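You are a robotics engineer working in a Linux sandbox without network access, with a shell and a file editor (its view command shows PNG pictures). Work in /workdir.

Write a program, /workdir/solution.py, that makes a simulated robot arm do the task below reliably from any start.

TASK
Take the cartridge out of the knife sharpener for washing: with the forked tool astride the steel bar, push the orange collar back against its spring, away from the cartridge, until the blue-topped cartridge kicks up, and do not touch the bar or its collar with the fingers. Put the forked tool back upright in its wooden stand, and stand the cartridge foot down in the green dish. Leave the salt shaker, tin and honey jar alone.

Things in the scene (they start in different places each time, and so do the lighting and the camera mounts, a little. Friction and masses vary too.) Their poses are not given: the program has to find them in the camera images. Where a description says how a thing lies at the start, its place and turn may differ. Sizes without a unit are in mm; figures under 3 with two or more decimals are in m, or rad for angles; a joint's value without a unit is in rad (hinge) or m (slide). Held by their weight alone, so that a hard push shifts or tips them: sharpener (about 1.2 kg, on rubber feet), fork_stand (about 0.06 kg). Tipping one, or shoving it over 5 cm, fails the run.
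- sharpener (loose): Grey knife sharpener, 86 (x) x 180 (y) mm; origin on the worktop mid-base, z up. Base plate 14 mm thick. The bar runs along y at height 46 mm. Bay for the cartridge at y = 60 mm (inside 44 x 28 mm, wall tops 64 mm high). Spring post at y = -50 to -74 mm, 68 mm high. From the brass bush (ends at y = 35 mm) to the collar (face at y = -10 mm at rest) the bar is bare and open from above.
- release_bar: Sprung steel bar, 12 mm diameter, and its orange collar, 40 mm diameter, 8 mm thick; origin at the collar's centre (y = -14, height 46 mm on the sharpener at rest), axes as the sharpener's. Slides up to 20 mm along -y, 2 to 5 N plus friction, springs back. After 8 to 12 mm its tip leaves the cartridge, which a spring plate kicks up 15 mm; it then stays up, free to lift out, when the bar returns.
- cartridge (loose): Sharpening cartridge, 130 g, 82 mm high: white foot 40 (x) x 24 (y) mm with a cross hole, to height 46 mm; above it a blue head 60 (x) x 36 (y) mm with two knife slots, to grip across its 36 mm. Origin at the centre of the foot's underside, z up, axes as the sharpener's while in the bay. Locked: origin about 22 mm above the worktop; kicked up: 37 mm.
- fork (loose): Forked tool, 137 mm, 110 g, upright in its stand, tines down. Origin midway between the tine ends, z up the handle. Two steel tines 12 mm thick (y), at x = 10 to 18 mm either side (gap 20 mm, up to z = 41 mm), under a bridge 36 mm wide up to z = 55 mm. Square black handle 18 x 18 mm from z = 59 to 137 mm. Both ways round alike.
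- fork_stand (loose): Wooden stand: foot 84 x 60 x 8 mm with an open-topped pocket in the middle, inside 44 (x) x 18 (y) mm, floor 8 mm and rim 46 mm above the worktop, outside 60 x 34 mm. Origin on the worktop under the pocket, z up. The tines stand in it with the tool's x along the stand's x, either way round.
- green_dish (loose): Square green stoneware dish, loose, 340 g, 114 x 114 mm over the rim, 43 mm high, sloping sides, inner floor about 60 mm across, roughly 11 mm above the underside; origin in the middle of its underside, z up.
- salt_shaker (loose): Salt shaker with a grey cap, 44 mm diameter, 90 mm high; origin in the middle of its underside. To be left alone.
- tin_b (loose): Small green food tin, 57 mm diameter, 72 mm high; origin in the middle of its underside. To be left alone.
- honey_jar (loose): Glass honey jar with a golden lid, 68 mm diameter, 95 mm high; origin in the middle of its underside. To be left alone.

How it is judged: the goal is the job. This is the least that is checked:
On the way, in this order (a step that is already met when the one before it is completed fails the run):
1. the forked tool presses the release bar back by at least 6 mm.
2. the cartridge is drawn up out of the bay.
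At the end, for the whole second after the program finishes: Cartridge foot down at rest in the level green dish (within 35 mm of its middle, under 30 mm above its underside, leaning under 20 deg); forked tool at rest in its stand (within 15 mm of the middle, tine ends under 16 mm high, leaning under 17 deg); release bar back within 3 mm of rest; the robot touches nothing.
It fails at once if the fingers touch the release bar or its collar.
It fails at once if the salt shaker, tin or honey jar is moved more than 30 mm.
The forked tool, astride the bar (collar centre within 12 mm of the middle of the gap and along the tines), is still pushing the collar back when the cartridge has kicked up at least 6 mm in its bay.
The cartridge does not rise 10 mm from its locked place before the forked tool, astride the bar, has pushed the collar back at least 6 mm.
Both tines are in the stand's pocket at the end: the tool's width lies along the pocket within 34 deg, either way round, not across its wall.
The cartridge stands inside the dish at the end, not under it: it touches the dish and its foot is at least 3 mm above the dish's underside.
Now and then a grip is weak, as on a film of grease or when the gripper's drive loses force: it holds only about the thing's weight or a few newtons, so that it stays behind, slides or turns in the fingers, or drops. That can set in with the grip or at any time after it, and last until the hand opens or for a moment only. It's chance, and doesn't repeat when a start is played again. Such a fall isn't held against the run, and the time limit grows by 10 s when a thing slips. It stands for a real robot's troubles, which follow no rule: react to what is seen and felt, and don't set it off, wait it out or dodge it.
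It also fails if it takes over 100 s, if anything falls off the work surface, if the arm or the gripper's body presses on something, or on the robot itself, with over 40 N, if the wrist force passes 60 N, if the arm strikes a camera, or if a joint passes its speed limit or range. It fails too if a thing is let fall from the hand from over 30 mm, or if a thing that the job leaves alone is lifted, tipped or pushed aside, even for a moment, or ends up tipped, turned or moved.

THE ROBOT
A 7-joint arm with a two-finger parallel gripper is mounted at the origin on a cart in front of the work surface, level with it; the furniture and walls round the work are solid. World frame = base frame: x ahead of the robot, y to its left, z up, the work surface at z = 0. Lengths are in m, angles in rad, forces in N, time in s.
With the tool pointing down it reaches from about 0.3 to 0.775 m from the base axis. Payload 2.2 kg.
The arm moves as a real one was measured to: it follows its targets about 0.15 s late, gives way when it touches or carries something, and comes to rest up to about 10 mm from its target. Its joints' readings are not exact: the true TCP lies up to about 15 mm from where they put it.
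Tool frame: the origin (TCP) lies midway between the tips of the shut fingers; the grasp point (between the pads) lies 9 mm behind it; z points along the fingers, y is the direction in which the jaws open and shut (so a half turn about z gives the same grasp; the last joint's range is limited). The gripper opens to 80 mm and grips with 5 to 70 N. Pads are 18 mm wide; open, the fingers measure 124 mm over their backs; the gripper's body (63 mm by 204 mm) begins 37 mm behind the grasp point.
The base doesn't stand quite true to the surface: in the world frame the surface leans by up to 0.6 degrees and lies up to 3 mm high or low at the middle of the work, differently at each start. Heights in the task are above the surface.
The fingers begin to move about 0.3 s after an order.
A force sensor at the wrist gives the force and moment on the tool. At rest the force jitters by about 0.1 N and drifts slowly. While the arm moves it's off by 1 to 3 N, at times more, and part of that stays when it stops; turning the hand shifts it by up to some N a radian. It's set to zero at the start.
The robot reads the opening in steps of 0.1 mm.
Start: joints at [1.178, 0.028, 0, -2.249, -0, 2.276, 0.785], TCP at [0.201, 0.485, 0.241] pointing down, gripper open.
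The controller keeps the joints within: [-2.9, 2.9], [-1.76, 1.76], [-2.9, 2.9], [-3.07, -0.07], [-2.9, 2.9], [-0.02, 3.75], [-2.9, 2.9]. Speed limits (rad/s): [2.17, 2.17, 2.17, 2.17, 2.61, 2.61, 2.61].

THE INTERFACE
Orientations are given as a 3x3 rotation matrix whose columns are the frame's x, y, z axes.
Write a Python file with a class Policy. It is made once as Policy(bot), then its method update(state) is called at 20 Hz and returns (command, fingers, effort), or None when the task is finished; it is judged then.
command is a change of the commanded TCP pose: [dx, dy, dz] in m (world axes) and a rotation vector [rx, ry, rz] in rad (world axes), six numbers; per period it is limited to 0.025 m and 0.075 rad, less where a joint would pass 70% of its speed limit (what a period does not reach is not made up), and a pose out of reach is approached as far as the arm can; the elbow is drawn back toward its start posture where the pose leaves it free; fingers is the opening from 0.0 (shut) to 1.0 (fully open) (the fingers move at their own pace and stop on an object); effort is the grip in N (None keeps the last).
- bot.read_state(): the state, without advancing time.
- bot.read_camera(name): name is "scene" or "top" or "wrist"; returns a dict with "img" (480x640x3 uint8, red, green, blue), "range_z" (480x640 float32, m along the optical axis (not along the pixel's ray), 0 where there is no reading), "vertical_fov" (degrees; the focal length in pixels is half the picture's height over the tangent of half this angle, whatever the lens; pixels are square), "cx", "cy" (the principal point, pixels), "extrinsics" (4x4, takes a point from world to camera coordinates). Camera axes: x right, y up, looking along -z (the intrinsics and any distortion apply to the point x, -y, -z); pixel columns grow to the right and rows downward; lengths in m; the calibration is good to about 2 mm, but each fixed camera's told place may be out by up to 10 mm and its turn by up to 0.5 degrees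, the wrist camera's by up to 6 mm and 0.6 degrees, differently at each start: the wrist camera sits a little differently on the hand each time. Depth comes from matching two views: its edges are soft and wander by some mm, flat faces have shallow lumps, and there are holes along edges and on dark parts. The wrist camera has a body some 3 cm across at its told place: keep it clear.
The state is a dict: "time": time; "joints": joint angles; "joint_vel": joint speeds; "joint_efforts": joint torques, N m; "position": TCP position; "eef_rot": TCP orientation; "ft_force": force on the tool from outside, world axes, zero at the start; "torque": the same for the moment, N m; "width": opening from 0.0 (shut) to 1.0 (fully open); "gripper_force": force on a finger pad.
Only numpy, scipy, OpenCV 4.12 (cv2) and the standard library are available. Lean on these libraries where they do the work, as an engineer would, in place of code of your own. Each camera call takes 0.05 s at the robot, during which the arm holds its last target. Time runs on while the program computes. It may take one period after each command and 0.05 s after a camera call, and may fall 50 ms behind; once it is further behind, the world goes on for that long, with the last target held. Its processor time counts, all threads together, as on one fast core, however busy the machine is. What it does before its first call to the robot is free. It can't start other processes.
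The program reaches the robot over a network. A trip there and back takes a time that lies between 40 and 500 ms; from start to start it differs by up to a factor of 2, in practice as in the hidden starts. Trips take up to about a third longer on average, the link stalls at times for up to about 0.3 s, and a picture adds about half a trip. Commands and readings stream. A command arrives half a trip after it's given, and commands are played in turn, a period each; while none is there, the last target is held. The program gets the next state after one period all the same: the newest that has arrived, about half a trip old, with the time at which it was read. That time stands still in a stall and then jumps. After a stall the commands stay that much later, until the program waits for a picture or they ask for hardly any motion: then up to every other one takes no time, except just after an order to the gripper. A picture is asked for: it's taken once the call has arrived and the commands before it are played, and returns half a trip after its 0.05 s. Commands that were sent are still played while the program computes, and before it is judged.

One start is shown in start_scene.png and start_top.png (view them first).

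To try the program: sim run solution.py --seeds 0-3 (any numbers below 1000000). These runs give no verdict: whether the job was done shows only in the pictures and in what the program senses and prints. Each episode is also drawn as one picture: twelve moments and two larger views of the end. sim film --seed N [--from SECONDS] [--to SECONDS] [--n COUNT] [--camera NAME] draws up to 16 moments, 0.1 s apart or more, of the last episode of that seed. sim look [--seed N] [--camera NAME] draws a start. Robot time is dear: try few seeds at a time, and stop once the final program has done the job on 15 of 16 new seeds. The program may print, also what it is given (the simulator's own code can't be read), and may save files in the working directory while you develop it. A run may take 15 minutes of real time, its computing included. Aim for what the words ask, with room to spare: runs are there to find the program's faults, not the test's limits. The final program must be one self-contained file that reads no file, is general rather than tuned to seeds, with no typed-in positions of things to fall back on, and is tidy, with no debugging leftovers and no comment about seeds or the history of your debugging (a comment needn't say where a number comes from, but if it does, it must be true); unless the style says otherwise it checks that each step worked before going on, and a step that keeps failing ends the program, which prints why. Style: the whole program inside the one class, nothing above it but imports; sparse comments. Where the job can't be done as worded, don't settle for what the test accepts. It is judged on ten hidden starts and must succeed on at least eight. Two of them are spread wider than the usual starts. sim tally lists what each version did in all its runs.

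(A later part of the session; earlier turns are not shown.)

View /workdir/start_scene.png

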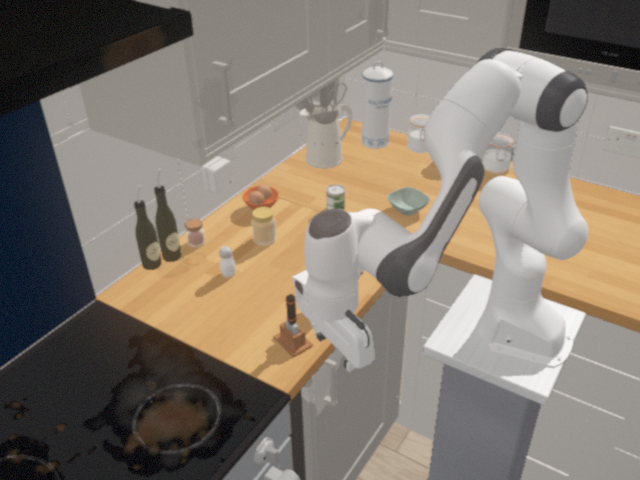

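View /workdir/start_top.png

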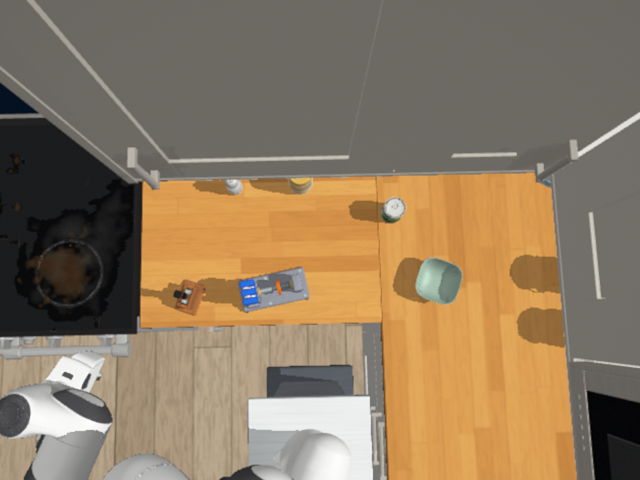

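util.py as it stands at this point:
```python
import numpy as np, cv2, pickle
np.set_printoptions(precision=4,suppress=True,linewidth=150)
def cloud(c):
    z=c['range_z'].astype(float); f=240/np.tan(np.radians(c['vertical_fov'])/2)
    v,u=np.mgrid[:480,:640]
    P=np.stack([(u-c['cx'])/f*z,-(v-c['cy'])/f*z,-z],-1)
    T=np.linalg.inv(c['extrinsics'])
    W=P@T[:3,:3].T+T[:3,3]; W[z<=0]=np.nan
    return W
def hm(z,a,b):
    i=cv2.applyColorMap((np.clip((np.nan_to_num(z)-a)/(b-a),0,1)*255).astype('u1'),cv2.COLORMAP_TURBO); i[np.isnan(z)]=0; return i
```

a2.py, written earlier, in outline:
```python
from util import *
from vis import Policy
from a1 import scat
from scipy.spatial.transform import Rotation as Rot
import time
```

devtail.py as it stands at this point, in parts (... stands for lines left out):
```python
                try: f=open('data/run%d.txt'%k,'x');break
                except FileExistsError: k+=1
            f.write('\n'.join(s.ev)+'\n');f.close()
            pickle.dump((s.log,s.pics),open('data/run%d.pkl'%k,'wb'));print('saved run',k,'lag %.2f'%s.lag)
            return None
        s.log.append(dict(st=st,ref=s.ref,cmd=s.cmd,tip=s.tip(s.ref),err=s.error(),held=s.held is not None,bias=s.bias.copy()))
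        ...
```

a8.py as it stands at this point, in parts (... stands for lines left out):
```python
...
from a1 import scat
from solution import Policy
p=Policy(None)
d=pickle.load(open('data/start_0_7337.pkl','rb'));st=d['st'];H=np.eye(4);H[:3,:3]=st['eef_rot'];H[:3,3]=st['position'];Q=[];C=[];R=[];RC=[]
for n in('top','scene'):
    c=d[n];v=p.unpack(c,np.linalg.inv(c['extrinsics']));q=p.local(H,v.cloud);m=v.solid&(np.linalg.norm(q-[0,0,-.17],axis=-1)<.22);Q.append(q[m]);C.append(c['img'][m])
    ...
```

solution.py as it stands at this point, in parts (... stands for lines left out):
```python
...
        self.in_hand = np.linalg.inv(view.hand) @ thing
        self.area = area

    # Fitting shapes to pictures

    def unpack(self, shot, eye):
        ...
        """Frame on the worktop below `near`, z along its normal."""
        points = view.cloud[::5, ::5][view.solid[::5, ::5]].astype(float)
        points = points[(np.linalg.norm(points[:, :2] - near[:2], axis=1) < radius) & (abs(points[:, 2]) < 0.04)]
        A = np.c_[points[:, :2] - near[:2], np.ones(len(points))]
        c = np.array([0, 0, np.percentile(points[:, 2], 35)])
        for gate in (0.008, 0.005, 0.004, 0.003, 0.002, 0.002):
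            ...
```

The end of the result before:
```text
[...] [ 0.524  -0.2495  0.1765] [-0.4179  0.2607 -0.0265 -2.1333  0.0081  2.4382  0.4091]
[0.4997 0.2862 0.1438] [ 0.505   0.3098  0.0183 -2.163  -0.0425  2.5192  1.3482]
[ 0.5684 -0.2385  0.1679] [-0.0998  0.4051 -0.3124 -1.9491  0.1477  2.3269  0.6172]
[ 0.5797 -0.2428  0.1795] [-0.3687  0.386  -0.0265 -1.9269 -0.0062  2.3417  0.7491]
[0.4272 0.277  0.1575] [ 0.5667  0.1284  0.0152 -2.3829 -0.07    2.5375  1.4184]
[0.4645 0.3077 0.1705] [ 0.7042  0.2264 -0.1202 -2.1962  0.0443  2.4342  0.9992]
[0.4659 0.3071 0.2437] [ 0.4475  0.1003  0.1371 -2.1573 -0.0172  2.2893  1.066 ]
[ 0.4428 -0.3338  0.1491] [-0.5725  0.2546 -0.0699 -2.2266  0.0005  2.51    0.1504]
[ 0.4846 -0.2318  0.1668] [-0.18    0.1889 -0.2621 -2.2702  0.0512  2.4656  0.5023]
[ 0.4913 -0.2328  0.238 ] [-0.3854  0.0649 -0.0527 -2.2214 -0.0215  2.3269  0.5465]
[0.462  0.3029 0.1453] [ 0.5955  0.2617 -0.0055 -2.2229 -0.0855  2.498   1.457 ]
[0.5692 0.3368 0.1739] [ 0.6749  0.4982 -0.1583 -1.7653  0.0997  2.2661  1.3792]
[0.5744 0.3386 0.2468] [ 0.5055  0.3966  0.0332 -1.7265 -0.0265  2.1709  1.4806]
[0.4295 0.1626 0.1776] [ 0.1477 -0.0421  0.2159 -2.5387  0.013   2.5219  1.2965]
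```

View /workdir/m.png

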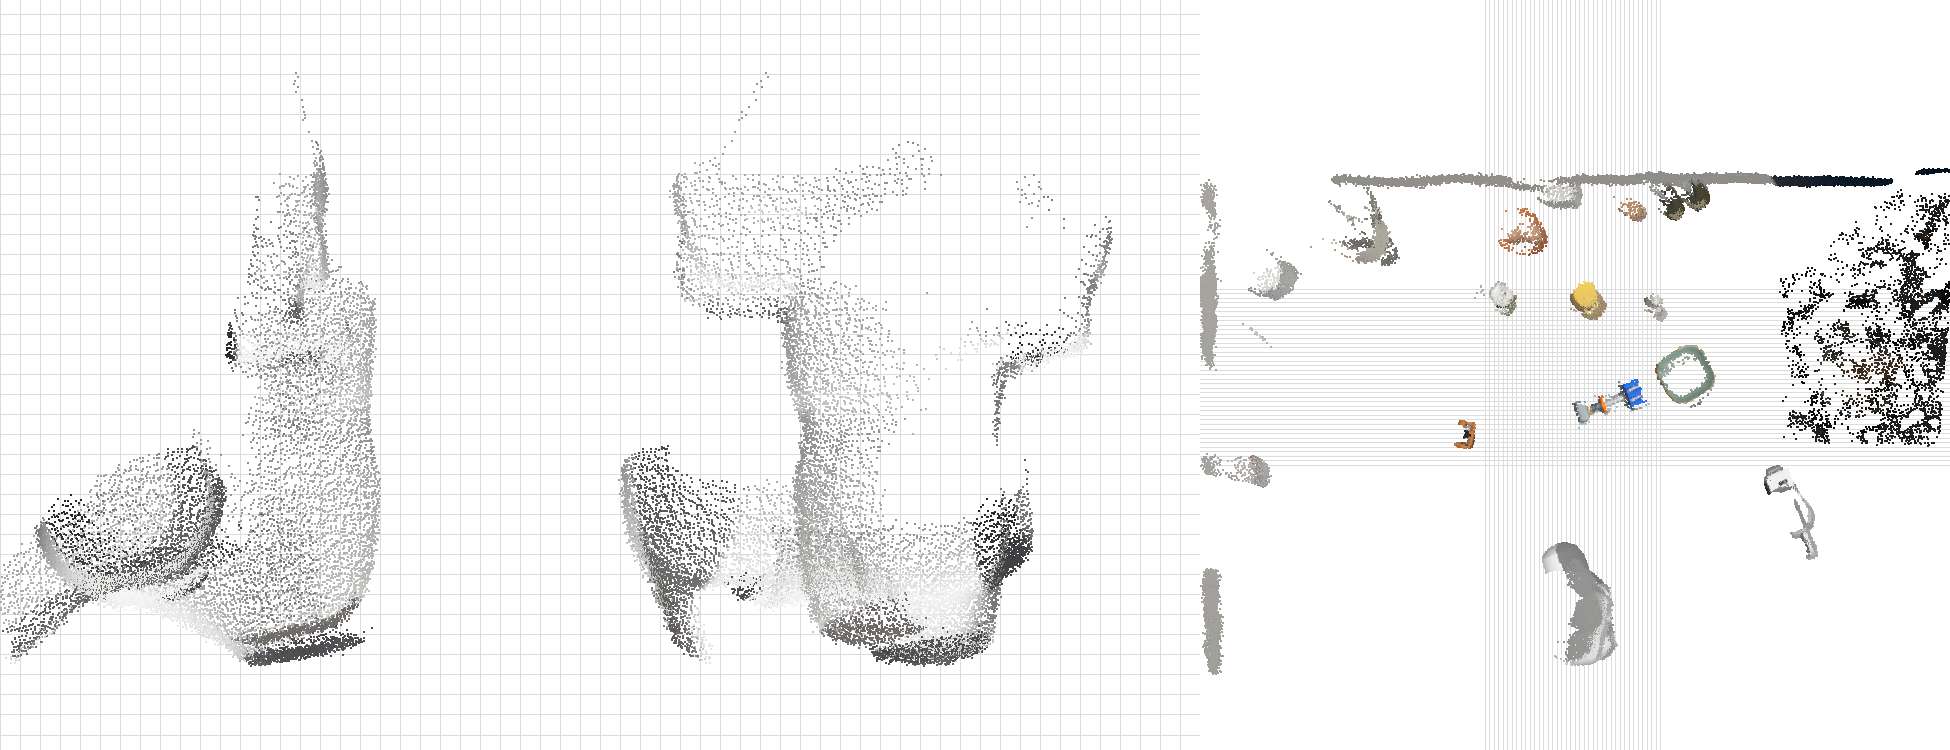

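```bash
cd /workdir; python3 - <<'E'
old=open('solution.py').read()
tail=old[old.index('    # Fitting shapes to pictures'):]
new='''from itertools import product
from types import SimpleNamespace

import cv2
import numpy as np
from scipy.spatial.transform import Rotation


class Policy:
    """Frees the sharpener's cartridge with the fork, stows the fork and stands the cartridge in the dish."""

    class Setback(Exception):
        pass

    DT = 0.05
    GRIP = 60.0
    SPAN = 0.08
    CARRY = 0.135
    UP = np.array([0.0, 0.0, 1.0])
    DOWN = np.diag([1.0, -1.0, -1.0, 1.0])

    # Modified Denavit-Hartenberg rows: a, d, quarter turns of alpha.
    ARM = [(0, 0.333, 0), (0, 0, -1), (0, 0.316, 1), (0.0825, 0, 1), (-0.0825, 0.384, -1), (0, 0, 1), (0.088, 0, 1)]
    LIMITS = np.array([[-2.9, -1.76, -2.9, -3.07, -2.9, -0.02, -2.9], [2.9, 1.76, 2.9, -0.07, 2.9, 3.75, 2.9]])
    # How far friction keeps each joint behind its target.
    PLAY = np.array([0.003, 0.007, 0.002, 0.0065, 0.012, 0.02, 0.015])

    # Shapes are unions of rounded boxes: centre, half sizes, edge radius. A thing's last box is the part to grip.
    FORK = np.array([[14, 0, 21, 4, 6, 21, 1], [-14, 0, 21, 4, 6, 21, 1],
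                     [0, 0, 48, 18, 6, 7, 1], [0, 0, 98, 9, 9, 39, 3]]) / 1e3
    CARTRIDGE = np.array([[0, 0, 23, 20, 12, 23, 1], [0, 0, 64, 30, 18, 18, 3]]) / 1e3
    STAND = np.array([[0, 0, 4, 42, 30, 4, 1], [0, 13, 27, 30, 4, 19, 1], [0, -13, 27, 30, 4, 19, 1],
                      [26, 0, 27, 4, 17, 19, 1], [-26, 0, 27, 4, 17, 19, 1]]) / 1e3
    SHARPENER = np.array([[0, 0, 8, 43, 90, 6, 3], [0, 12, 46, 6, 29, 6, 6], [0, -62, 41, 21, 12, 27, 4],
                          [0, 60, 39, 28, 20, 25, 2], [0, 60, 27, 36, 15, 14, 2]]) / 1e3
    BAR = np.array([[0, -7, 46, 20, 43, 20, 6]]) / 1e3
    PADS = np.array([[0, 44.5, -9, 8.8, 4.5, 9, 0.5], [0, -44.5, -9, 8.8, 4.5, 9, 0.5]]) / 1e3
    HAND = np.array([[0, 0, -80, 34, 105, 37, 12], [0, 0, -205, 48, 48, 98, 25], [68, -12, -92, 40, 24, 24, 12]]) / 1e3

    def __init__(self, bot):
        self.bot = bot
        self.state = None
        self.opening = 1.0
        self.bias = np.zeros(6)
        self.windup = np.zeros(7)
        self.held = None
        self.in_hand = np.eye(4)
        self.lost_at = None
        self.released = False
        self.steps = self.job()

    def update(self, state):
        self.state = state
        try:
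            return next(self.steps), self.opening, self.GRIP
        except StopIteration:
            return None
        except self.Setback as why:
            print(f"Giving up: {why}")
            return None

    # The job

    def job(self):
        self.ref = self.last_ref = self.cmd = self.hand()
        self.calibrate()
        self.survey()
        yield from self.persist(self.use_fork)
        yield from self.persist(self.move_cartridge)
        print(f"Done at {self.state['time']:.1f} s")

    def persist(self, step, tries=5):
        for _ in range(tries):
            try:
                return (yield from step())
            except self.Setback as why:
                print(f"{self.state['time']:.1f} s: {why}")
                reason = why
        raise self.Setback(f"{step.__name__} failed {tries} times, last because {reason}")

    def use_fork(self):
        if self.lost_at is not None:
            yield from self.retrieve(self.FORK)
        if self.held is not None:
            yield from self.stow_fork()
        if not self.released:
            yield from self.take_fork()
            yield from self.press_collar()
            yield from self.stow_fork()

    def take_fork(self):
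        self.opening = 0.6
        yield from self.carry(self.over(self.stand, 0.19))
        fork = self.see_stowed_fork(self.look())
        grip = self.upright_grip(0.101, [fork @ self.pose([0, 0, 0.055]), self.sharpener @ self.pose([0, 0, 0.07])])
        yield from self.travel(self.shifted(fork @ grip, fork[:3, 2] * 0.055), 0.004)
        fork = self.see_stowed_fork(self.look())
        yield from self.grasp(self.FORK, fork, grip)
        yield from self.slide(self.shifted(self.ref, self.stand[:3, 2] * 0.052), 0.04)
        self.check_hold(self.look())

    def press_collar(self):
        yield from self.carry(self.holding(self.sharpener, [0, 0.012, self.CARRY - 0.01]))
        view = self.look()
        self.see_sharpener(view)
        self.released = self.cartridge_is_up(view)
        if self.released:
            return
        self.check_hold(view)
        yield from self.slide(self.holding(self.sharpener, [0, 0.012, 0.072]), 0.07, 0.003)
        view = self.look()
        self.see_sharpener(view)
        self.check_hold(view)
        if not (yield from self.lower(self.sharpener @ self.pose([0, 0.012, 0]), 0.058, 0.025)):
            raise self.Setback("the fork met something on its way over the bar")
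        for stroke in (0.015, 0.017, 0.019):
            goal = self.holding(self.sharpener, [0, -0.004 - stroke, 0.025])
            free = yield from self.slide(goal, 0.025, 0.002, guard=12)
            self.released = self.cartridge_is_up(self.look())
            if self.released or not free or self.grip_is_weak():
                break
        yield from self.slide(self.holding(self.sharpener, [0, 0.008, 0.025]), 0.04)
        yield from self.slide(self.holding(self.sharpener, [0, 0.012, 0.07]), 0.07, 0.02)
        if not self.released:
            raise self.Setback("the cartridge did not kick up")

    def stow_fork(self):
        if np.linalg.norm(self.tip(self.ref)[:2] - self.stand[:2, 3]) > 0.03:
            yield from self.carry(self.holding(self.stand, [0, 0, self.CARRY]))
            view = self.look()
            self.see_held(view)
            self.see_stand(view)
        yield from self.slide(self.holding(self.stand, [0, 0, 0.065]), 0.07, 0.003)
        view = self.look()
        self.see_held(view)
        self.see_stand(view)
        if not (yield from self.lower(self.stand, 0.052, 0.008)):
            raise self.Setback("the fork did not go down into its pocket")
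        yield from self.let_go(0.6)
        self.lost_at = self.stand[:3, 3]
        yield from self.slide(self.shifted(self.ref, self.stand[:3, 2] * (0.165 - self.altitude(self.ref[:3, 3]))), 0.1)
        self.see_stowed_fork(self.look())
        self.lost_at = None

    def move_cartridge(self):
        if self.lost_at is not None and (yield from self.retrieve(self.CARTRIDGE)):
            return
        if self.held is None:
            yield from self.take_cartridge()
        yield from self.stand_cartridge()

    def take_cartridge(self):
        self.opening = 0.85
        yield from self.carry(self.over(self.bay(), 0.17))
        cartridge = self.see_cartridge_in_bay(self.look())
        grip = self.upright_grip(0.053, [cartridge @ self.pose([0, 0, 0.045])])
        yield from self.travel(self.shifted(cartridge @ grip, cartridge[:3, 2] * 0.045), 0.004)
        cartridge = self.see_cartridge_in_bay(self.look())
        yield from self.grasp(self.CARTRIDGE, cartridge, grip)
        if not (yield from self.slide(self.shifted(self.ref, self.sharpener[:3, 2] * 0.042), 0.035, guard=12)):
            yield from self.slide(cartridge @ grip, 0.035, guard=5)
            yield from self.let_go(0.85)
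            raise self.Setback("the cartridge sticks in its bay")
        self.see_held(self.look())
        if self.grip_is_weak() and (yield from self.lower(cartridge, 0.033, 0.0)):
            yield from self.let_go(0.85)
            raise self.Setback("the grip on the cartridge is weak")
        self.dish = self.alike(self.dish, cartridge, 4)

    def stand_cartridge(self):
        yield from self.carry(self.shifted(self.holding(self.dish, [0, 0, 0.115]), [-0.04, 0, 0]))
        view = self.look()
        self.see_held(view)
        self.see_dish(view)
        spot = self.dish
        # The floor is uneven and the cartridge top-heavy: the fingers cage it until it stands by itself.
        for tries_left in (3, 2, 1, 0):
            yield from self.slide(self.holding(spot, [0, 0, 0.035]), 0.08, 0.002)
            self.see_held(self.look())
            yield from self.slide(self.holding(spot, [0, 0, 0.007]), 0.025, 0.002, guard=3.5)
            if self.local(self.dish, self.tip(self.hand()))[2] > 0.022:
                raise self.Setback("the cartridge did not reach the floor of the dish")
            grip = np.linalg.inv(self.in_hand)
            self.held, self.lost_at = None, self.dish[:3, 3]
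            for width in np.arange(self.held_width, min(self.held_width + 0.024, self.SPAN), 0.0008):
                self.opening = width / self.SPAN
                yield from self.tick()
            yield from self.fingers_at_rest()
            view = self.look()
            cartridge = self.track(view, self.CARTRIDGE, view.hand @ self.in_hand)
            lean = cartridge[:3, 2] @ spot[:3, :3]
            if not tries_left or (abs(lean[1]) < 0.11 and abs(lean[0]) < 0.17):
                break
            print(f"{self.state['time']:.1f} s: the cartridge leans, trying another spot")
            yield from self.close_on(self.CARTRIDGE, self.hand() @ np.linalg.inv(grip), self.held_width)
            spot = spot @ self.pose([*(0.004 * lean[:2] / np.linalg.norm(lean[:2])), 0], [0, 0, 0.35])
        yield from self.let_go(1.0)
        yield from self.slide(self.shifted(self.ref, self.dish[:3, 2] * 0.08), 0.08)
        if not self.in_dish(self.track(self.look(), self.CARTRIDGE, cartridge)):
            raise self.Setback("the cartridge is not standing in the dish")

    def bay(self):
        return self.sharpener @ self.pose([0, 0.06, 0])

    def in_dish(self, cartridge):
        seat = np.linalg.inv(self.dish) @ cartridge
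        return np.linalg.norm(seat[:2, 3]) < 0.028 and seat[2, 3] < 0.024 and seat[2, 2] > 0.97

    def in_stand(self, fork):
        seat = np.linalg.inv(self.stand) @ fork
        return np.linalg.norm(seat[:2, 3]) < 0.01 and seat[2, 3] < 0.015 and seat[2, 2] > 0.975

    # Gripping

    def upright_grip(self, height, places):
        """Grip from above, leaning back as far as it takes to keep the wrist off the wall cupboards."""
        for lean in (0, 0.09, 0.18, 0.27):
            grip = self.pose([0, 0, height + 0.009], [0, -lean, 0]) @ self.pose([0, 0, -0.009]) @ self.DOWN
            if all(self.clearance(place @ grip, self.overhead) > 0.02 for place in places):
                break
        return grip

    def grasp(self, shape, thing, grip):
        goal = thing @ grip
        along = (goal - self.ref)[:3, 3]
        yield from self.slide(self.shifted(goal, -0.012 * along / np.linalg.norm(along)), 0.06, 0.002, guard=7)
        yield from self.slide(goal, 0.03, 0.0012, guard=7)
        if np.linalg.norm((goal - self.hand())[:3, 3]) > 0.006:
            raise self.Setback("the fingers met something on the way down")
        yield from self.close_on(shape, thing, self.width_across(shape, grip))

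    @staticmethod
    def width_across(shape, grip):
        return 2 * shape[-1, 3 + np.argmax(abs(grip[:2, 1]))]

    def close_on(self, shape, thing, width):
        before, self.opening = self.opening, 0.0
        yield from self.fingers_at_rest()
        if abs(self.state["width"] * self.SPAN - width) > 0.006 or self.grip_is_weak():
            yield from self.let_go(before)
            raise self.Setback("the fingers have no firm hold")
        self.held, self.held_width, self.lost_at = shape, width, None
        self.in_hand = np.linalg.inv(self.hand()) @ thing
        self.in_hand[1, 3] = 0
        self.as_gripped = self.in_hand

    def let_go(self, opening):
        self.held, self.opening = None, opening
        yield from self.fingers_at_rest()

    def grip_is_weak(self):
        return self.state["gripper_force"] < 0.75 * self.GRIP

    def check_hold(self, view):
        self.see_held(view)
        slip = np.linalg.inv(self.as_gripped) @ self.in_hand
        if abs(slip[2, 3]) > 0.012 or slip[2, 2] < 0.985:
            raise self.Setback("the fork has slipped in the fingers")
        if self.grip_is_weak():
            raise self.Setback("the grip on the fork is weak")

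    def lower(self, frame, entry, seat):
        """Line the held thing up at height `entry`, then take it down to `seat`; backs out if it cannot."""
        above = self.holding(frame, [0, 0, entry + 0.01])
        if (yield from self.slide(self.holding(frame, [0, 0, entry]), 0.015, 0.001, guard=5)):
            yield from self.slide(self.holding(frame, [0, 0, seat]), 0.03, 0.003, guard=5)
        if self.local(frame, self.tip(self.hand()))[2] < seat + 0.007:
            return True
        yield from self.slide(above, 0.05)
        return False

    # Picking up what has fallen

    def retrieve(self, shape):
        """Find a thing that got away and grip it, unless it stands in a holder. True if that is the dish."""
        yield from self.let_go(1.0)
        lookout = self.pose([*self.lost_at[:2], 0], [0, 0, np.angle(complex(*self.lost_at[:2])) / 2])
        for height in (0.24, 0.33):
            yield from self.carry(self.over(lookout, height))
            view = self.look()
            thing = self.locate(view, shape, self.lost_at)
            if thing is not None:
                break
        else:
            raise self.Setback("the fallen thing is not in view")
        self.lost_at = (thing @ self.pose(shape[-1, :3]))[:3, 3]
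        if shape is self.FORK:
            housed = self.in_stand(thing)
        elif self.in_dish(thing):
            return True
        else:
            seat = np.linalg.inv(self.bay()) @ thing
            housed = np.linalg.norm(seat[:2, 3]) < 0.01 and seat[2, 3] < 0.045 and seat[2, 2] > 0.975
        if housed:
            self.lost_at = None
            return False

        grip, back, holder = self.plan_pick(view, shape, thing)
        self.opening = min(1.0, (self.width_across(shape, grip) + 0.022) / self.SPAN)
        yield from self.carry(self.raised(self.shifted(thing @ grip, back), 0.17))
        yield from self.slide(self.shifted(thing @ grip, back), 0.1, 0.003, guard=8)
        moved = self.track(self.look(), shape, thing) - thing
        thing = self.shifted(thing, moved[:3] @ grip[:, 3])
        yield from self.grasp(shape, thing, grip)
        if shape is self.FORK:
            self.stand = holder
        else:
            self.dish = holder
        yield from self.slide(self.shifted(self.ref, back), 0.05, guard=15)
        self.see_held(self.look())
        yield from self.carry(self.raised(self.ref, self.CARRY))
        return False

    def plan_pick(self, view, shape, thing):
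        """A grip that the arm can reach, without touching anything, both on the thing and with it upright again."""
        top = self.worktop(view, thing[:3, 3], 0.2)
        points = view.cloud[view.solid & (self.height(view, top) > 0.006)]
        nearby = self.thinned(points[np.linalg.norm(points - thing[:3, 3], axis=1) < 0.3], 0.004)
        others = [(self.SHARPENER, self.sharpener)]
        if shape is self.FORK:
            holders = [self.stand @ self.pose(turn=[0, 0, a]) for a in (0, np.pi)]
            heights, seat = (0.11, 0.098, 0.122, 0.085), 0.008
            others.append((self.CARTRIDGE, self.bay() @ self.pose([0, 0, 0.037])))
        else:
            holders = [self.dish @ self.pose(turn=[0, 0, a]) for a in np.arange(4) * np.pi / 2]
            heights, seat = (0.064, 0.071), 0.011
            others.append((self.FORK, self.stand @ self.pose([0, 0, 0.008])))
        others = np.vstack([self.samples(s) @ T[:3, :3].T + T[:3, 3] for s, T in others])
        bar = self.samples(self.BAR) @ self.sharpener[:3, :3].T + self.sharpener[:3, 3]

        options = []
        for side, lean, height in product(np.arange(4) * np.pi / 2, np.radians(np.arange(-60, 61, 10)), heights):
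            grip = self.pose([0, 0, height], [0, 0, side]) @ self.pose(turn=[0, lean, 0]) @ self.pose([0, 0, -0.009])
            hand = thing @ grip @ self.DOWN
            tilt = np.arccos(np.clip(-hand[2, 2], -1, 1))
            if tilt < 1.1:
                options.append((tilt ** 2 + lean ** 2 + 10 * abs(height - heights[0]), hand))

        plans = []
        for cost, hand in sorted(options, key=lambda option: option[0]):
            width = self.width_across(shape, np.linalg.inv(thing) @ hand)
            body = self.hand_shape(min(width + 0.022, self.SPAN))
            up = self.UP - hand[:3, 1] * hand[2, 1]
            up /= np.linalg.norm(up)
            lowest = self.local(top, self.samples(body[-4:]) @ hand[:3, :3].T + hand[:3, 3])[:, 2].min()
            if lowest < -0.006:
                continue
            hand = self.shifted(hand, up * max(0.0025 - lowest, 0))
            grip, back = np.linalg.inv(thing) @ hand, 0.055 * up
            if any(self.clearance(self.shifted(hand, k * back), cloud, body) < margin for k in (0, 0.3, 1)
                   for cloud, margin in ((nearby, 0.002), (bar, 0.006), (self.room, 0.015))):
                continue
            above, tip = self.raised(self.shifted(hand, back), 0.17), np.linalg.inv(grip)[:, 3]
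            joints, effort = self.follow(self.state["joints"], [self.ref, above, hand], np.eye(4)[3])
            for holder in holders if effort < np.inf else ():
                low, high = (holder @ self.pose([0, 0, z]) @ grip for z in (seat, self.CARRY))
                if min(self.clearance(T, cloud, body) for T in (low, high) for cloud in (others, self.room)) > 0.015:
                    more = self.follow(joints, [hand, self.shifted(hand, 0.15 * self.UP), high, low], tip)[1]
                    if more < np.inf:
                        plans.append((cost + 0.1 * (effort + more), grip, back, holder))
            if len(plans) >= 8:
                break
        if not plans:
            raise self.Setback("the fallen thing lies where the hand cannot pick it up")
        return min(plans, key=lambda plan: plan[0])[1:]

    def hand_shape(self, width):
        fingers = [[0, s * (width / 2 + y), z, x, y, h, 0.001] for s in (1, -1)
                   for x, y, z, h in ((0.009, 0.0075, -0.009, 0.009), (0.012, 0.012, -0.033, 0.013))]
        return np.vstack([self.HAND, fingers])

    def clearance(self, hand, cloud, body=HAND):
        q = self.local(hand, cloud)
        q = q[(abs(q - [0.03, 0, -0.15]) < [0.14, 0.17, 0.22]).all(1)]
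        return self.distance(body, q)[0].min() if len(q) else np.inf

    @staticmethod
    def samples(shape, inset=0.0):
        grid = np.array(list(product(np.linspace(-1, 1, 5), repeat=3)))
        return (shape[:, None, :3] + grid * (shape[:, None, 3:6] - inset)).reshape(-1, 3)

    @staticmethod
    def thinned(points, cell):
        keys = np.floor(points / cell).astype(np.int64) @ [1, 2 ** 20, 2 ** 40]
        return points[np.unique(keys, return_index=True)[1]].astype(float)

    # Poses

    @staticmethod
    def pose(p=(0, 0, 0), turn=(0, 0, 0)):
        T = np.eye(4)
        T[:3, :3] = cv2.Rodrigues(np.array(turn, float))[0]
        T[:3, 3] = p
        return T

    @staticmethod
    def local(T, points):
        return (points - T[:3, 3]) @ T[:3, :3]

    @staticmethod
    def shifted(T, by):
        T = T.copy()
        T[:3, 3] += by
        return T

    @staticmethod
    def twist(A, B):
        return np.r_[(B - A)[:3, 3], Rotation.from_matrix(B[:3, :3] @ A[:3, :3].T).as_rotvec()]

    def nudged(self, T, twist):
        R = self.pose(turn=twist[3:]) @ T
        R[:3, 3] = T[:3, 3] + twist[:3]
        return R

    def alike(self, frame, model, symmetry):
        """Of the frame's equivalent turns about z, the one nearest the model."""
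        turns = [frame @ self.pose(turn=[0, 0, 2 * np.pi * k / symmetry]) for k in range(symmetry)]
        return max(turns, key=lambda T: T[:3, 0] @ model[:3, 0])

    def over(self, frame, height):
        return frame @ self.pose([0, 0, height]) @ self.DOWN

    def holding(self, frame, place):
        """Hand pose that puts the held thing upright at `place` in `frame`."""
        return frame @ self.pose(place) @ np.linalg.inv(self.in_hand)

    def hand(self):
        T = self.pose(self.state["position"])
        T[:3, :3] = self.state["eef_rot"]
        return T

    def lever(self):
        """The point that is steered, in the hand's frame: the held thing's foot, or else the TCP."""
        return (np.eye(4) if self.held is None else self.in_hand)[:, 3]

    def tip(self, hand):
        return hand[:3] @ self.lever()

    def altitude(self, point):
        return point[2] - self.sharpener[2, 3]

    def raised(self, hand, height):
        lowest = min(self.altitude(self.tip(hand)), self.altitude(hand[:3, 3]))
        return self.shifted(hand, max(height - lowest, 0) * self.UP)

    def withdrawn(self, hand):
        """The pose, drawn toward the base until the wrist is well clear of the wall cupboards."""
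        inward = np.r_[-hand[:2, 3] / np.linalg.norm(hand[:2, 3]), 0]
        for _ in range(14):
            if self.clearance(hand, self.overhead) > 0.045:
                break
            hand = self.shifted(hand, 0.01 * inward)
        return hand

    # The arm

    def kinematics(self, joints):
        T, frames = np.eye(4), []
        for (a, d, s), angle in zip(self.ARM, joints):
            c, cos, sin = 1 - abs(s), np.cos(angle), np.sin(angle)
            T = T @ [[cos, -sin, 0, a], [sin * c, cos * c, -s, -d * s], [sin * s, cos * s, c, d * c], [0, 0, 0, 1]]
            frames.append(T)
        hand = T @ self.pose([0, 0, 0.2192], [0, 0, -np.pi / 4])
        axes, origins = np.array(frames)[:, :3, 2], np.array(frames)[:, :3, 3]
        J = np.vstack([np.cross(axes, hand[:3, 3] - origins).T, axes.T])
        return SimpleNamespace(hand=hand, origins=origins, J=J, inverse=J.T @ np.linalg.inv(J @ J.T + 1e-4 * np.eye(6)))

    def attitude(self, hand):
        """Tilt from straight down, and heading, counted the way round that the last joint allows."""
        axis = np.cross(-self.UP, hand[:3, 2])
        tilt = axis / np.sinc(np.arccos(np.clip(-hand[2, 2], -1, 1)) / np.pi)
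        x = self.pose(turn=-tilt)[:3, :3] @ hand[:3, 0]
        middle = np.arctan2(hand[1, 3], hand[0, 3]) + np.pi / 4
        return np.r_[tilt[:2], middle + np.angle(complex(x[0], x[1]) * np.exp(-1j * middle))]

    def path(self, start, goal, lever, shares):
        """Poses with the steered point on a straight line, bowed out where that passes near the base."""
        first, last = self.attitude(start), self.attitude(goal)
        a, b = start[:3] @ lever, goal[:3] @ lever
        middle = (a + b) * [0.5, 0.5, 0]
        radius = np.linalg.norm(middle)
        bow = middle / radius * np.clip(min(np.hypot(*a[:2]), np.hypot(*b[:2]), 0.42) - radius, 0, None)
        for s in shares:
            x, y, heading = first + s * (last - first)
            T = self.pose(turn=[x, y, 0]) @ self.pose(turn=[0, 0, heading]) @ self.DOWN
            yield self.shifted(T, a + s * (b - a) + 4 * s * (1 - s) * bow - T[:3] @ lever)

    def follow(self, joints, waypoints, lever):
        """Joints at the end of a route, and the joint travel it takes: infinite if the arm cannot keep to it."""
        effort = 0.0
        for start, goal in zip(waypoints, waypoints[1:]):
            count = 3 + int(5 * np.linalg.norm(self.attitude(goal) - self.attitude(start)))
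            for pose in self.path(start, goal, lever, np.arange(1, count + 1) / count):
                before = joints
                for _ in range(2):
                    arm = self.kinematics(joints)
                    elbow = (np.eye(7) - arm.inverse @ arm.J)[2] * joints[2]
                    joints = joints + arm.inverse @ self.twist(arm.hand, pose) - 0.15 * elbow
                if (abs(joints - self.LIMITS.mean(0)) > np.ptp(self.LIMITS, axis=0) / 2 - 0.1).any() \\
                        or np.linalg.norm(arm.inverse, 2) > 22:
                    return joints, np.inf
                effort += abs(joints - before).max()
        return joints, effort

    # Motion

    def error(self):
        hand = self.hand()
        return self.tip(self.ref) - self.tip(hand), self.twist(hand, self.ref)[3:]

    def tick(self, shift=np.zeros(3), turn=np.zeros(3)):
        """One period: integrate the given errors and lead each joint by its play."""
        trim = self.gain * self.DT * np.r_[shift - np.cross(turn, self.tip(self.ref) - self.ref[:3, 3]), turn]
        limit = np.repeat([0.025, 0.08], 3)
        self.bias = np.clip(self.bias + trim, -limit, limit)
        arm = self.kinematics(self.state["joints"])
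        lead = arm.inverse @ (6 * self.twist(self.last_ref, self.ref) + 2 * trim)
        self.windup = np.clip(self.windup + lead, -self.PLAY, self.PLAY)
        command = self.twist(self.cmd, self.nudged(self.ref, self.bias + arm.J @ self.windup))
        command /= max(1, np.linalg.norm(command[:3]) / 0.024, np.linalg.norm(command[3:]) / 0.07,
                       abs(arm.inverse @ command).max() / 0.068)
        self.cmd, self.last_ref = self.nudged(self.cmd, command), self.ref
        yield command
        if self.held is not None and self.state["width"] * self.SPAN < self.held_width - 0.009:
            self.lose()

    def lose(self):
        self.held, self.lost_at = None, self.hand()[:3, 3]
        raise self.Setback("the thing has slipped out of the fingers")

    def ramp(self, duration):
        t = np.linspace(0, 1, int(duration / self.DT) + 2)[1:]
        return t * t * (3 - 2 * t)

    def settle(self, tolerance, along=np.zeros(3), blocked=lambda: False):
        """Trim until the tip is on target; along the way it came, a small error is left so that no joint reverses."""
        close = 0
        for n in range(50):
            if blocked():
                return False
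            shift, turn = self.error()
            shift -= along * np.clip(shift @ along, -0.002, 0.0005)
            close = close + 1 if np.linalg.norm(shift) < tolerance and np.linalg.norm(turn) < 0.02 + tolerance else 0
            if close >= 3:
                break
            if n * self.DT < self.lag:
                shift, turn = (shift - along * (shift @ along)) * along.any(), 0 * turn
            yield from self.tick(shift, 0.5 * turn)
        return True

    def travel(self, goal, tolerance=0.01):
        for _ in range(2):
            start, lever = self.ref, self.lever()
            length = np.linalg.norm(self.tip(goal) - self.tip(start))
            swing = np.linalg.norm(self.attitude(goal) - self.attitude(start))
            effort = min(self.follow(self.state["joints"], [start, goal], lever)[1], 3.5)
            duration = max(length / 0.28, swing / 0.8, effort / 0.8, min(2.4 * np.sqrt(length), 1.5))
            for self.ref in self.path(start, goal, lever, self.ramp(duration)):
                self.bias *= 1 - min(0.3 * length, 0.1)
                yield from self.tick()
            yield from self.settle(tolerance)
            shift, turn = self.error()
            if np.linalg.norm(shift) < 0.015 and np.linalg.norm(turn) < 0.06:
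                return
            self.ref = self.last_ref = self.cmd = self.hand()
            self.bias = np.zeros(6)
        raise self.Setback("the arm does not reach its target")

    def carry(self, goal):
        """Rise until clear of everything on the worktop, then travel."""
        high = self.raised(self.ref, 0.16 if self.held is None else min(self.altitude(self.tip(goal)), self.CARRY))
        if high[2, 3] > self.ref[2, 3] + 0.004:
            yield from self.slide(self.withdrawn(high), 0.11, None)
        yield from self.travel(self.withdrawn(goal))

    def slide(self, goal, speed, tolerance=0.008, guard=20):
        """Straight move; stops and returns False when it meets more than `guard` newtons."""
        start, rest = self.ref, self.state["ft_force"].copy()
        turn, line = self.twist(start, goal)[3:], self.tip(goal) - self.tip(start)
        length, angle = np.linalg.norm(line), np.linalg.norm(turn)
        along = line / (length + 1e-9)

        def blocked():
            return (rest - self.state["ft_force"]) @ along > guard

        for share in self.ramp(max(length / speed, angle / 0.4, 2.4 * np.sqrt(length))):
            if blocked():
                break
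            self.ref = self.nudged(start, np.r_[0, 0, 0, share * turn])
            self.ref = self.shifted(self.ref, self.tip(start) + share * line - self.tip(self.ref))
            shift, tilt = self.error()
            yield from self.tick(shift - along * (shift @ along), 0.5 * tilt * (angle < 0.04))
        if not blocked() and (tolerance is None or (yield from self.settle(tolerance, along, blocked))):
            return True
        self.ref = self.last_ref = self.shifted(self.ref, -along * (self.error()[0] @ along))
        yield from self.tick()
        return False

    def fingers_at_rest(self):
        widths = []
        for n in range(60):
            yield from self.tick()
            widths.append(self.state["width"])
            if n * self.DT > self.lag + 0.35 and np.ptp(widths[-4:]) < 0.003:
                break

    # Finding things

    def calibrate(self):
        """Measure the link's delay, and the wrist camera's true place on the hand from the finger pads."""
        shot = self.bot.read_camera("wrist")
        self.lag = np.clip(0.2 + (self.bot.read_state()["time"] - self.state["time"] - 0.05) / 1.5, 0.28, 0.7)
        self.gain = 0.55 / self.lag
        self.told_mount = np.linalg.inv(shot["extrinsics"] @ self.hand())
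        view = self.unpack(shot, self.told_mount)
        black = (view.depth < 0.14) & (view.hsv[..., 2] < 85)
        pads, area = self.fit(view, black, self.PADS, np.eye(4), (0, 1, 2), 0.009)
        if area < 1e-4:
            raise self.Setback("the wrist camera does not see the finger pads")
        self.mount = np.linalg.inv(pads) @ self.told_mount

    def fixed_view(self, name):
        shot = self.bot.read_camera(name)
        return self.unpack(shot, np.linalg.inv(shot["extrinsics"]))

    def look(self):
        """A wrist view without the hand's own points."""
        shot = self.bot.read_camera("wrist")
        hand = np.linalg.inv(self.told_mount @ shot["extrinsics"])
        view = self.unpack(shot, hand @ self.mount)
        view.hand = hand
        x, y, z = cv2.split(cv2.transform(view.cloud, np.linalg.inv(hand)[:3]))
        fingers = (z < 0.003) & (abs(x) < 0.015) & (abs(y) > self.state["width"] * self.SPAN / 2 - 0.001)
        view.solid &= ~fingers & ((z > -0.036) | (view.depth > 0.14))
        return view

    @staticmethod
    def height(view, frame):
        return cv2.transform(view.cloud, np.linalg.inv(frame)[2:3])

    @staticmethod
    def blue(view):
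        return cv2.inRange(view.hsv, (98, 120, 30), (128, 255, 255)) > 0

    @staticmethod
    def green(view):
        return cv2.inRange(view.hsv, (33, 14, 40), (92, 130, 255)) > 0

    @staticmethod
    def blobs(mask):
        """Connected parts of a mask, largest first."""
        _, labels, stats, _ = cv2.connectedComponentsWithStats(mask.astype(np.uint8))
        order = 1 + np.argsort(-stats[1:, cv2.CC_STAT_AREA])
        return [labels == k for k in order[:12] if stats[k, cv2.CC_STAT_AREA] >= 20]

    def footprint(self, points, top):
        """Frame on the worktop under the points, square to their outline, and that outline's two sizes."""
        centre, size, angle = cv2.minAreaRect(self.local(top, points)[:, :2].astype(np.float32))
        return top @ self.pose([*centre, 0], [0, 0, np.radians(angle)]), sorted(size)

    def survey(self):
        """Rough places of the sharpener, the stand and the dish, and a cloud of everything else."""
        view = self.fixed_view("top")
        top = self.worktop(view, np.array([0.45, 0.0]), 0.4)
        h = self.height(view, top)
        reach = np.linalg.norm(view.cloud[..., :2], axis=2)
        clear = cv2.dilate(((abs(h) > 0.2) & (view.depth > 0)).astype(np.uint8), np.ones((9, 9))) == 0
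        clear &= (view.depth > 0) & (reach > 0.28) & (reach < 0.8) & (view.cloud[..., 0] > 0.15)

        heads = self.blobs(clear & self.blue(view) & (h > 0.05))
        dishes = self.blobs(clear & self.green(view) & (h > -0.004) & (h < 0.055))
        if not heads or not dishes:
            raise self.Setback("the top camera does not show the cartridge and the dish")
        self.dish = self.footprint(view.cloud[dishes[0]], top)[0]

        head = np.median(view.cloud[heads[0]], axis=0)
        from_head = np.linalg.norm(view.cloud[..., :2] - head[:2], axis=2)
        places = [top @ self.pose(self.local(top, head) * [1, 1, 0], [0, 0, a]) @ self.pose([0, -0.06, 0])
                  for a in np.radians(np.arange(0, 360, 4))]
        body = clear & (h > 0.008) & (from_head < 0.17) & ~dishes[0]
        self.sharpener = self.ranked(view.cloud[body], self.SHARPENER, places, 0.008)[0]

        dark = cv2.blur((view.hsv[..., 2] < 70).astype(np.float32), (5, 5))
        posts = self.blobs(clear & (h > 0.03) & (from_head > 0.06))
        if not posts:
            raise self.Setback("the top camera does not show the fork")
        post = max(posts, key=lambda blob: np.percentile(h[blob], 95) + 0.04 * dark[blob].max())
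        self.stand = self.shifted(top, (self.footprint(view.cloud[post], top)[0] - top)[:3, 3])

        room = np.vstack([v.cloud[v.solid & (self.height(v, top) > 0.03)] for v in (view, self.fixed_view("scene"))])
        room = self.thinned(room[(np.linalg.norm(room[:, :2], axis=1) < 1.1) & (room[:, 2] < 0.8)], 0.015)
        arm = self.kinematics(self.state["joints"])
        joints = np.vstack([np.zeros(3), arm.origins, arm.hand[:3, 3]])
        for centre in np.linspace(joints[:-1], joints[1:], 5).reshape(-1, 3):
            room = room[np.linalg.norm(room - centre, axis=1) > 0.18]
        for frame, size in ((self.sharpener, [0.06, 0.105]), (self.stand, 0.06), (self.dish, 0.075)):
            room = room[(abs(self.local(frame, room)[:, :2]) > size).any(1) | (room[:, 2] > 0.2)]
        self.room, self.overhead = room, room[room[:, 2] > 0.35]

    def levelled(self, view, frame):
        """The frame, set on the worktop as this view shows it."""
        top = self.worktop(view, frame[:3, 3], 0.15)
        x = frame[:3, 0] @ top[:3, :3]
        return top @ self.pose(turn=[0, 0, np.arctan2(x[1], x[0])])

    def see_stand(self, view):
        top = self.levelled(view, self.stand)
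        q = cv2.transform(view.cloud, np.linalg.inv(top)[:3])
        wood = view.solid & (q[..., 2] > 0.004) & (q[..., 2] < 0.05) & (np.hypot(q[..., 0], q[..., 1]) < 0.09)
        rim = wood & (q[..., 2] > 0.041) & (view.hsv[..., 0] < 25) & (view.hsv[..., 1] > 80)
        guesses = [top]
        if rim.sum() > 100:
            x, y = np.percentile(q[rim], [3, 97], axis=0).mean(0)[:2]
            places = [top @ self.pose([x, y, 0], [0, 0, a]) for a in np.radians(np.arange(-90, 90, 6))]
            guesses += self.ranked(view.cloud[wood], self.STAND, places, 0.005)[:1]
        stand, area = max((self.fit(view, wood, self.STAND, T, (0, 1, 5)) for T in guesses), key=lambda fit: fit[1])
        if area < 9e-4:
            raise self.Setback("the stand is not where it was")
        self.stand = stand

    def see_stowed_fork(self, view):
        self.see_stand(view)
        self.stand = self.alike(self.stand, np.eye(4), 2)
        fork, area = self.fit(view, self.height(view, self.stand) > 0.05, self.FORK,
                              self.stand @ self.pose([0, 0, 0.008]), range(5))
        if area < 2e-4 or not self.in_stand(fork):
            self.lost_at = self.stand[:3, 3]
            raise self.Setback("the fork is not upright in its stand")
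        return fork

    def see_sharpener(self, view):
        guesses = [self.levelled(view, self.sharpener)]
        h = self.height(view, guesses[0])
        head = view.solid & self.blue(view) & (h > 0.098)
        if head.sum() > 300:
            x, y, _ = self.local(guesses[0], np.median(view.cloud[head], axis=0))
            guesses.append(guesses[0] @ self.pose([x, y - 0.06, 0]))
        body = (h > 0.006) & (h < 0.072) & ~self.blue(view)
        sharpener, area = max((self.fit(view, body, self.SHARPENER, T, (0, 1, 5), 0.02) for T in guesses),
                              key=lambda fit: fit[1])
        if area < 3e-3:
            raise self.Setback("the sharpener is not where it was")
        self.sharpener = sharpener

    def cartridge_is_up(self, view):
        head = view.solid & self.blue(view)
        return head.sum() > 100 and np.percentile(self.height(view, self.sharpener)[head], 90) > 0.112

    def see_cartridge_in_bay(self, view):
        self.see_sharpener(view)
        orange = view.solid & (cv2.inRange(view.hsv, (3, 200, 60), (15, 255, 255)) > 0)
        x, y, z = self.local(self.sharpener, view.cloud[orange]).T
        collar = y[(abs(x) < 0.02) & (abs(z - 0.063) < 0.005) & (abs(y + 0.02) < 0.025)]
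        if len(collar) > 60 and np.percentile(collar, 90) < -0.016:
            raise self.Setback("the release bar has not sprung back")
        cartridge, area = self.fit(view, self.blue(view), self.CARTRIDGE, self.bay() @ self.pose([0, 0, 0.037]))
        if area < 5e-4:
            self.lost_at = self.bay()[:3, 3]
            raise self.Setback("the cartridge is not in its bay")
        return cartridge

    def see_dish(self, view):
        top = self.levelled(view, self.dish)
        q = cv2.transform(view.cloud, np.linalg.inv(top)[:3])
        inside = self.green(view) & (abs(q[..., 2] - 0.026) < 0.023) & (np.hypot(q[..., 0], q[..., 1]) < 0.11)
        for blob in self.blobs(inside)[:1]:
            dish, size = self.footprint(view.cloud[blob], top)
            self.dish = self.alike(dish, top, 4)
            if 0.103 < size[0] and size[1] < 0.13:
                return
        raise self.Setback("the dish is not fully in view")

    def see_held(self, view):
        try:
            self.in_hand = np.linalg.inv(view.hand) @ self.track(view, self.held, view.hand @ self.in_hand)
        except self.Setback:
            if self.state["gripper_force"] > 2:
                raise
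            self.lose()

    def track(self, view, shape, guess):
        """Pose of the fork or the cartridge: refined from the guess, or sought afresh if it has moved far."""
        mask = ~self.green(view) & (self.height(view, self.levelled(view, guess)) > 0.005)
        thing, area = self.fit(view, mask, shape, guess, reach=0.01)
        if area < (3e-4 if shape is self.FORK else 7e-4) or self.seen_through(view, shape, thing) > 0.08:
            thing = self.locate(view, shape, guess[:3, 3])
            if thing is None:
                raise self.Setback("the thing is not where it should be")
        return self.alike(thing, guess, 2)

    def locate(self, view, shape, near):
        """Pose of the fork or the cartridge, however it lies, from its black handle or blue head; None if unseen."""
        top = self.worktop(view, near, 0.25)
        loose = view.solid & (self.height(view, top) > 0.005) & ~self.green(view)
        loose &= np.hypot(view.cloud[..., 0] - near[0], view.cloud[..., 1] - near[1]) < 0.35
        for known, frame in ((self.SHARPENER, self.sharpener), (self.STAND, self.stand)):
            close = loose & (np.linalg.norm(view.cloud - frame[:3, 3].astype(np.float32), axis=2) < 0.12)
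            loose[close] = self.distance(known, self.local(frame, view.cloud[close]))[0] > 0.004
        colour = loose & ((view.hsv[..., 2] < 75) & ~self.blue(view) if shape is self.FORK else self.blue(view))
        found = []
        for blob in self.blobs(cv2.morphologyEx(colour.astype(np.uint8), cv2.MORPH_CLOSE, np.ones((11, 11))))[:5]:
            points = view.cloud[blob & colour].astype(float)
            if len(points) < 150:
                continue
            axes = np.linalg.eigh(np.cov(points.T))[1].T
            low, high = np.percentile(points @ axes.T, [2, 98], axis=0)
            if not 0.03 < (high - low)[2] < 0.1:
                continue
            centre = (low + high) / 2 @ axes
            sight = centre - view.eye[:3, 3]
            centre += sight / np.linalg.norm(sight) * 0.6 * shape[-1, 3:6].min()
            guesses = []
            for axis, sign, roll in product(axes, (1, -1), np.arange(8) * np.pi / 4):
                side = np.cross(axis, self.UP + [1e-3, 0, 0])
                side /= np.linalg.norm(side)
                T = self.pose(centre)
                T[:3, :3] = np.roll(np.c_[sign * axis, side, np.cross(sign * axis, side)], shape[-1, 3:6].argmax(), 1)
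                guesses.append(T @ self.pose(turn=roll * sign * axis @ T[:3, :3]) @ self.pose(-shape[-1, :3]))
            around = view.cloud[loose]
            around = around[np.linalg.norm(around - centre, axis=1) < 0.11]
            for guess in self.ranked(around, shape, guesses, 0.008)[:10]:
                thing, area = self.fit(view, loose, shape, guess)
                on_part = abs(self.distance(shape[-1:], self.local(thing, points[::4]))[0]) < 0.003
                found.append((area * on_part.mean() * (1 - 4 * self.seen_through(view, shape, thing)), thing))
        score, thing = max(found, key=lambda f: f[0], default=(0, None))
        return thing if score > 2e-4 else None

    def seen_through(self, view, shape, T):
        """Share of the shape that lies where the camera sees empty space."""
        pixel, depth = self.project(view, self.samples(shape, 0.003) @ T[:3, :3].T + T[:3, 3])
        seen = cv2.remap(cv2.erode(view.depth, np.ones((3, 3))), pixel[None].astype(np.float32), None, cv2.INTER_NEAREST)
        return np.mean(seen[0] > depth + 0.006)

    def ranked(self, points, shape, poses, gate):
        """The poses, those first that put most of the points on the shape."""
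        points = points[::len(points) // 400 + 1]
        misses = [np.minimum(abs(self.distance(shape, self.local(T, points))[0]), gate).sum() for T in poses]
        return [poses[k] for k in np.argsort(misses)]

'''
tail=tail.replace('''        A = np.c_[points''','''        if len(points) < 50:
            raise self.Setback("the worktop is not in view")
        A = np.c_[points''')
open('solution.py','w').write(new+tail)
E
cat > a9.py <<'E'
from util import *
from solution import Policy
from a2 import f
import time
# replay recorded wrist views through the perception
for k in range(8):
    log,pics=pickle.load(open('data/run%d.pkl'%k,'rb'))
    sc=pickle.load(open('data/start_0_7337.pkl','rb'))['scene']
    class B:
        i=0
        def read_camera(s,n): return pics[1]['shot'] if n=='top' else sc if n=='scene' else pics[s.i]['shot']
        def read_state(s): return pics[0]['state']
    b=B();p=Policy(b);p.state=pics[0]['state'];t=time.time();p.calibrate();p.survey();print(k,round(time.time()-t,2),f(p.stand),f(p.sharpener),f(p.dish),len(p.room),len(p.overhead))
    out=[]
    for i,q in enumerate(pics[2:],2):
        b.i=i;p.state=q['state'];v=p.look();F=dict(q['fits'])
        if 'STAND' in F: p.see_stand(v);out.append('S%.1f'%(1e3*np.linalg.norm((p.stand-F['STAND'])[:3,3])))
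        if 'SHARPENER' in F: p.see_sharpener(v);out.append('H%.1f'%(1e3*np.linalg.norm((p.sharpener-F['SHARPENER'])[:3,3])))
        for n in('FORK','CARTRIDGE'):
            if n in F and i<19:
                t=time.time();T=p.locate(v,getattr(p,n),F[n][:3,3]);t=time.time()-t
                out.append('%s%d[%.2f|%s|%.1fs]'%(n[0],i,p.seen_through(v,getattr(p,n),F[n]),'none' if T is None else '%.0f'%(1e3*np.linalg.norm((T-F[n])[:3,3])),t))
    print('  ',*out)
E
python3 a9.py
```

```text
0 0.38 [ 458.1 -311.9   -6.5    0.3    0.5    0. ] [516.8 127.1  -5.1   0.3   0.5  20. ] [437.9 359.7  -3.3   0.4   0.4  44. ] 9832 4951
   S0.0 F2[0.00|0|0.2s] S0.0 F3[0.00|0|0.2s] F4[0.00|0|0.2s] H0.0 F5[0.00|0|0.3s] H0.0 F6[0.00|0|0.3s] S0.0 F8[0.00|0|0.2s] S0.0 F9[0.00|0|0.2s] S0.0 F10[0.00|0|0.2s] H0.0 C11[0.00|0|0.2s] H0.0 C12[0.00|0|0.2s] C13[0.00|126|0.2s] C14[0.00|0|0.2s] C15[0.00|0|0.2s] C16[0.00|0|0.2s]
1 0.28 [434.4 359.3   7.8   0.6  -0.2   0. ] [454.8 -85.3   3.6   0.6  -0.1 -16. ] [ 428.4 -367.6    0.8    0.5   -0.3   24.8] 8960 4934
   S0.0 F2[0.00|1|0.3s] S0.0 F3[0.00|1|0.3s] F4[0.00|0|0.3s] H0.1 F5[0.00|0|0.6s] H0.1 F6[0.00|1|0.5s] S0.0 F8[0.00|0|0.3s] S0.0 F9[0.00|0|0.3s] S0.0 F10[0.00|0|0.3s] H0.0 C11[0.00|0|0.2s] H0.0 C12[0.00|0|0.2s] C13[0.00|0|0.2s] C14[0.00|0|0.2s] C15[0.00|0|0.2s] C16[0.00|0|0.2s]
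2 0.2 [475.3 203.8  -3.1   0.5   0.2   0. ] [446.  -22.3  -5.    0.5   0.3  -8. ] [ 469.6 -309.4   -7.7    0.6    0.    42.2] 9241 4901
   S0.0 F2[0.00|0|0.5s] S0.0 F3[0.00|1|0.5s] F4[0.00|0|0.9s] H0.0 F5[0.00|0|0.7s] H0.0 F6[0.00|0|0.5s] S0.0 F8[0.00|0|0.9s] S0.0 F9[0.00|0|0.9s] S0.0 F10[0.00|1|0.7s] H0.0 C11[0.00|0|0.2s] H0.0 C12[0.00|0|0.2s] C13[0.00|none|0.3s] C14[0.00|none|0.2s] C15[0.00|19|0.2s] C16[0.01|0|0.2s]
3 0.17 [ 508.2 -256.5    0.2   -0.1   -0.5    0. ] [535.2   9.9   0.   -0.1  -0.5   4. ] [493.3 277.1  -0.7  -0.1  -0.4  13.5] 8864 4584
   S0.0 F2[0.00|0|0.4s] S0.0 F3[0.00|1|0.4s] F4[0.00|0|0.6s] H0.0 F5[0.00|0|0.5s] H0.0 F6[0.00|0|0.5s] S0.0 F8[0.00|0|0.7s] S0.0 F9[0.00|0|0.7s] S0.0 F10[0.00|1|0.7s] H0.1 C11[0.00|0|0.2s] H0.0 C12[0.00|0|0.2s] C13[0.00|0|0.3s] C14[0.00|43|0.2s] C15[0.00|125|0.2s] C16[0.00|0|0.2s]
4 0.16 [ 565.  -241.     2.3   -0.1    0.3    0. ] [419.   52.5   2.4  -0.1   0.3   8. ] [422.  275.    1.9  -0.    0.4  32.2] 9130 4981
   S0.0 F2[0.00|0|0.8s] S0.0 F3[0.00|1|0.9s] F4[0.00|0|1.1s] H0.0 F5[0.00|1|0.3s] H0.0 F6[0.00|0|0.3s] S0.0 F8[0.00|0|1.1s] S0.0 F9[0.00|1|0.9s] S0.0 F10[0.00|0|0.8s] H0.1 C11[0.00|0|0.2s] H0.0 C12[0.00|0|0.2s] C13[0.00|0|0.2s] C14[0.00|0|0.2s] C15[0.00|125|0.2s] C16[0.00|0|0.2s]
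5 0.15 [448.7 312.7  -5.4  -0.1   0.6   0. ] [446.7 113.2  -5.   -0.2   0.6 -16. ] [ 427.9 -327.1   -4.     0.4    0.6   85.6] 9791 4609
   S0.0 F2[0.00|0|0.5s] S0.0 F3[0.00|1|0.9s] S0.0 F4[0.00|1|0.7s] S0.0 F5[0.00|1|0.9s] F6[0.00|0|1.0s] H0.0 F7[0.00|0|0.4s] H0.0 F8[0.00|0|0.7s] S0.0 F10[0.00|0|0.5s] S0.0 F11[0.00|0|0.9s] S0.0 F12[0.00|0|0.7s] H0.0 C13[0.00|0|0.2s] H0.0 C14[0.00|0|0.2s] C15[0.00|none|0.2s] C16[0.00|32|0.2s] C17[0.00|24|0.2s] C18[0.01|0|0.2s]
6 0.17 [ 474.9 -239.9    0.6   -0.1    0.2    0. ] [532.3 -16.8  -0.   -0.1   0.2  12. ] [455.2 297.7  -0.4  -0.1   0.2  18.2] 9374 4939
   S0.0 F2[0.00|1|0.2s] S0.0 F3[0.00|0|0.2s] F4[0.00|0|0.6s] H0.0 F5[0.00|0|0.9s] H0.0 F6[0.00|0|0.5s] S0.0 F8[0.00|0|1.0s] S0.0 F9[0.00|0|0.7s] S0.0 F10[0.00|0|1.1s] S0.0 F11[0.00|0|0.8s] S0.0 F12[0.00|0|0.6s] H0.0 C13[0.00|0|0.2s] H0.0 C14[0.00|0|0.3s] C15[0.00|0|0.3s] C16[0.00|32|0.2s] C17[0.00|0|0.2s] C18[0.00|0|0.2s]
7 0.2 [566.1 344.7   8.1   0.4  -0.7   0. ] [413.3 100.4   4.2   0.5  -0.7 -12. ] [ 419.8 -375.5    0.6    0.1   -0.9   49.7] 8566 4597
   S0.0 F2[0.00|1|0.8s] S0.0 F3[0.00|0|0.8s] F4[0.00|0|0.6s] H0.0 F5[0.00|369|0.2s] H0.0 F6[0.00|none|0.0s] S0.0 F8[0.00|0|0.3s] S0.0 F9[0.00|0|0.6s] S0.0 F10[0.00|0|0.3s] S0.0 F11[0.00|0|0.6s] S0.0 F12[0.00|0|0.6s] H0.0 C13[0.00|0|0.2s] H0.0 C14[0.00|0|0.2s] C15[0.00|none|0.3s] C16[0.00|none|0.2s] C17[0.00|none|0.2s] C18[0.27|12|0.2s] H0.0 H0.0 H0.0
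```

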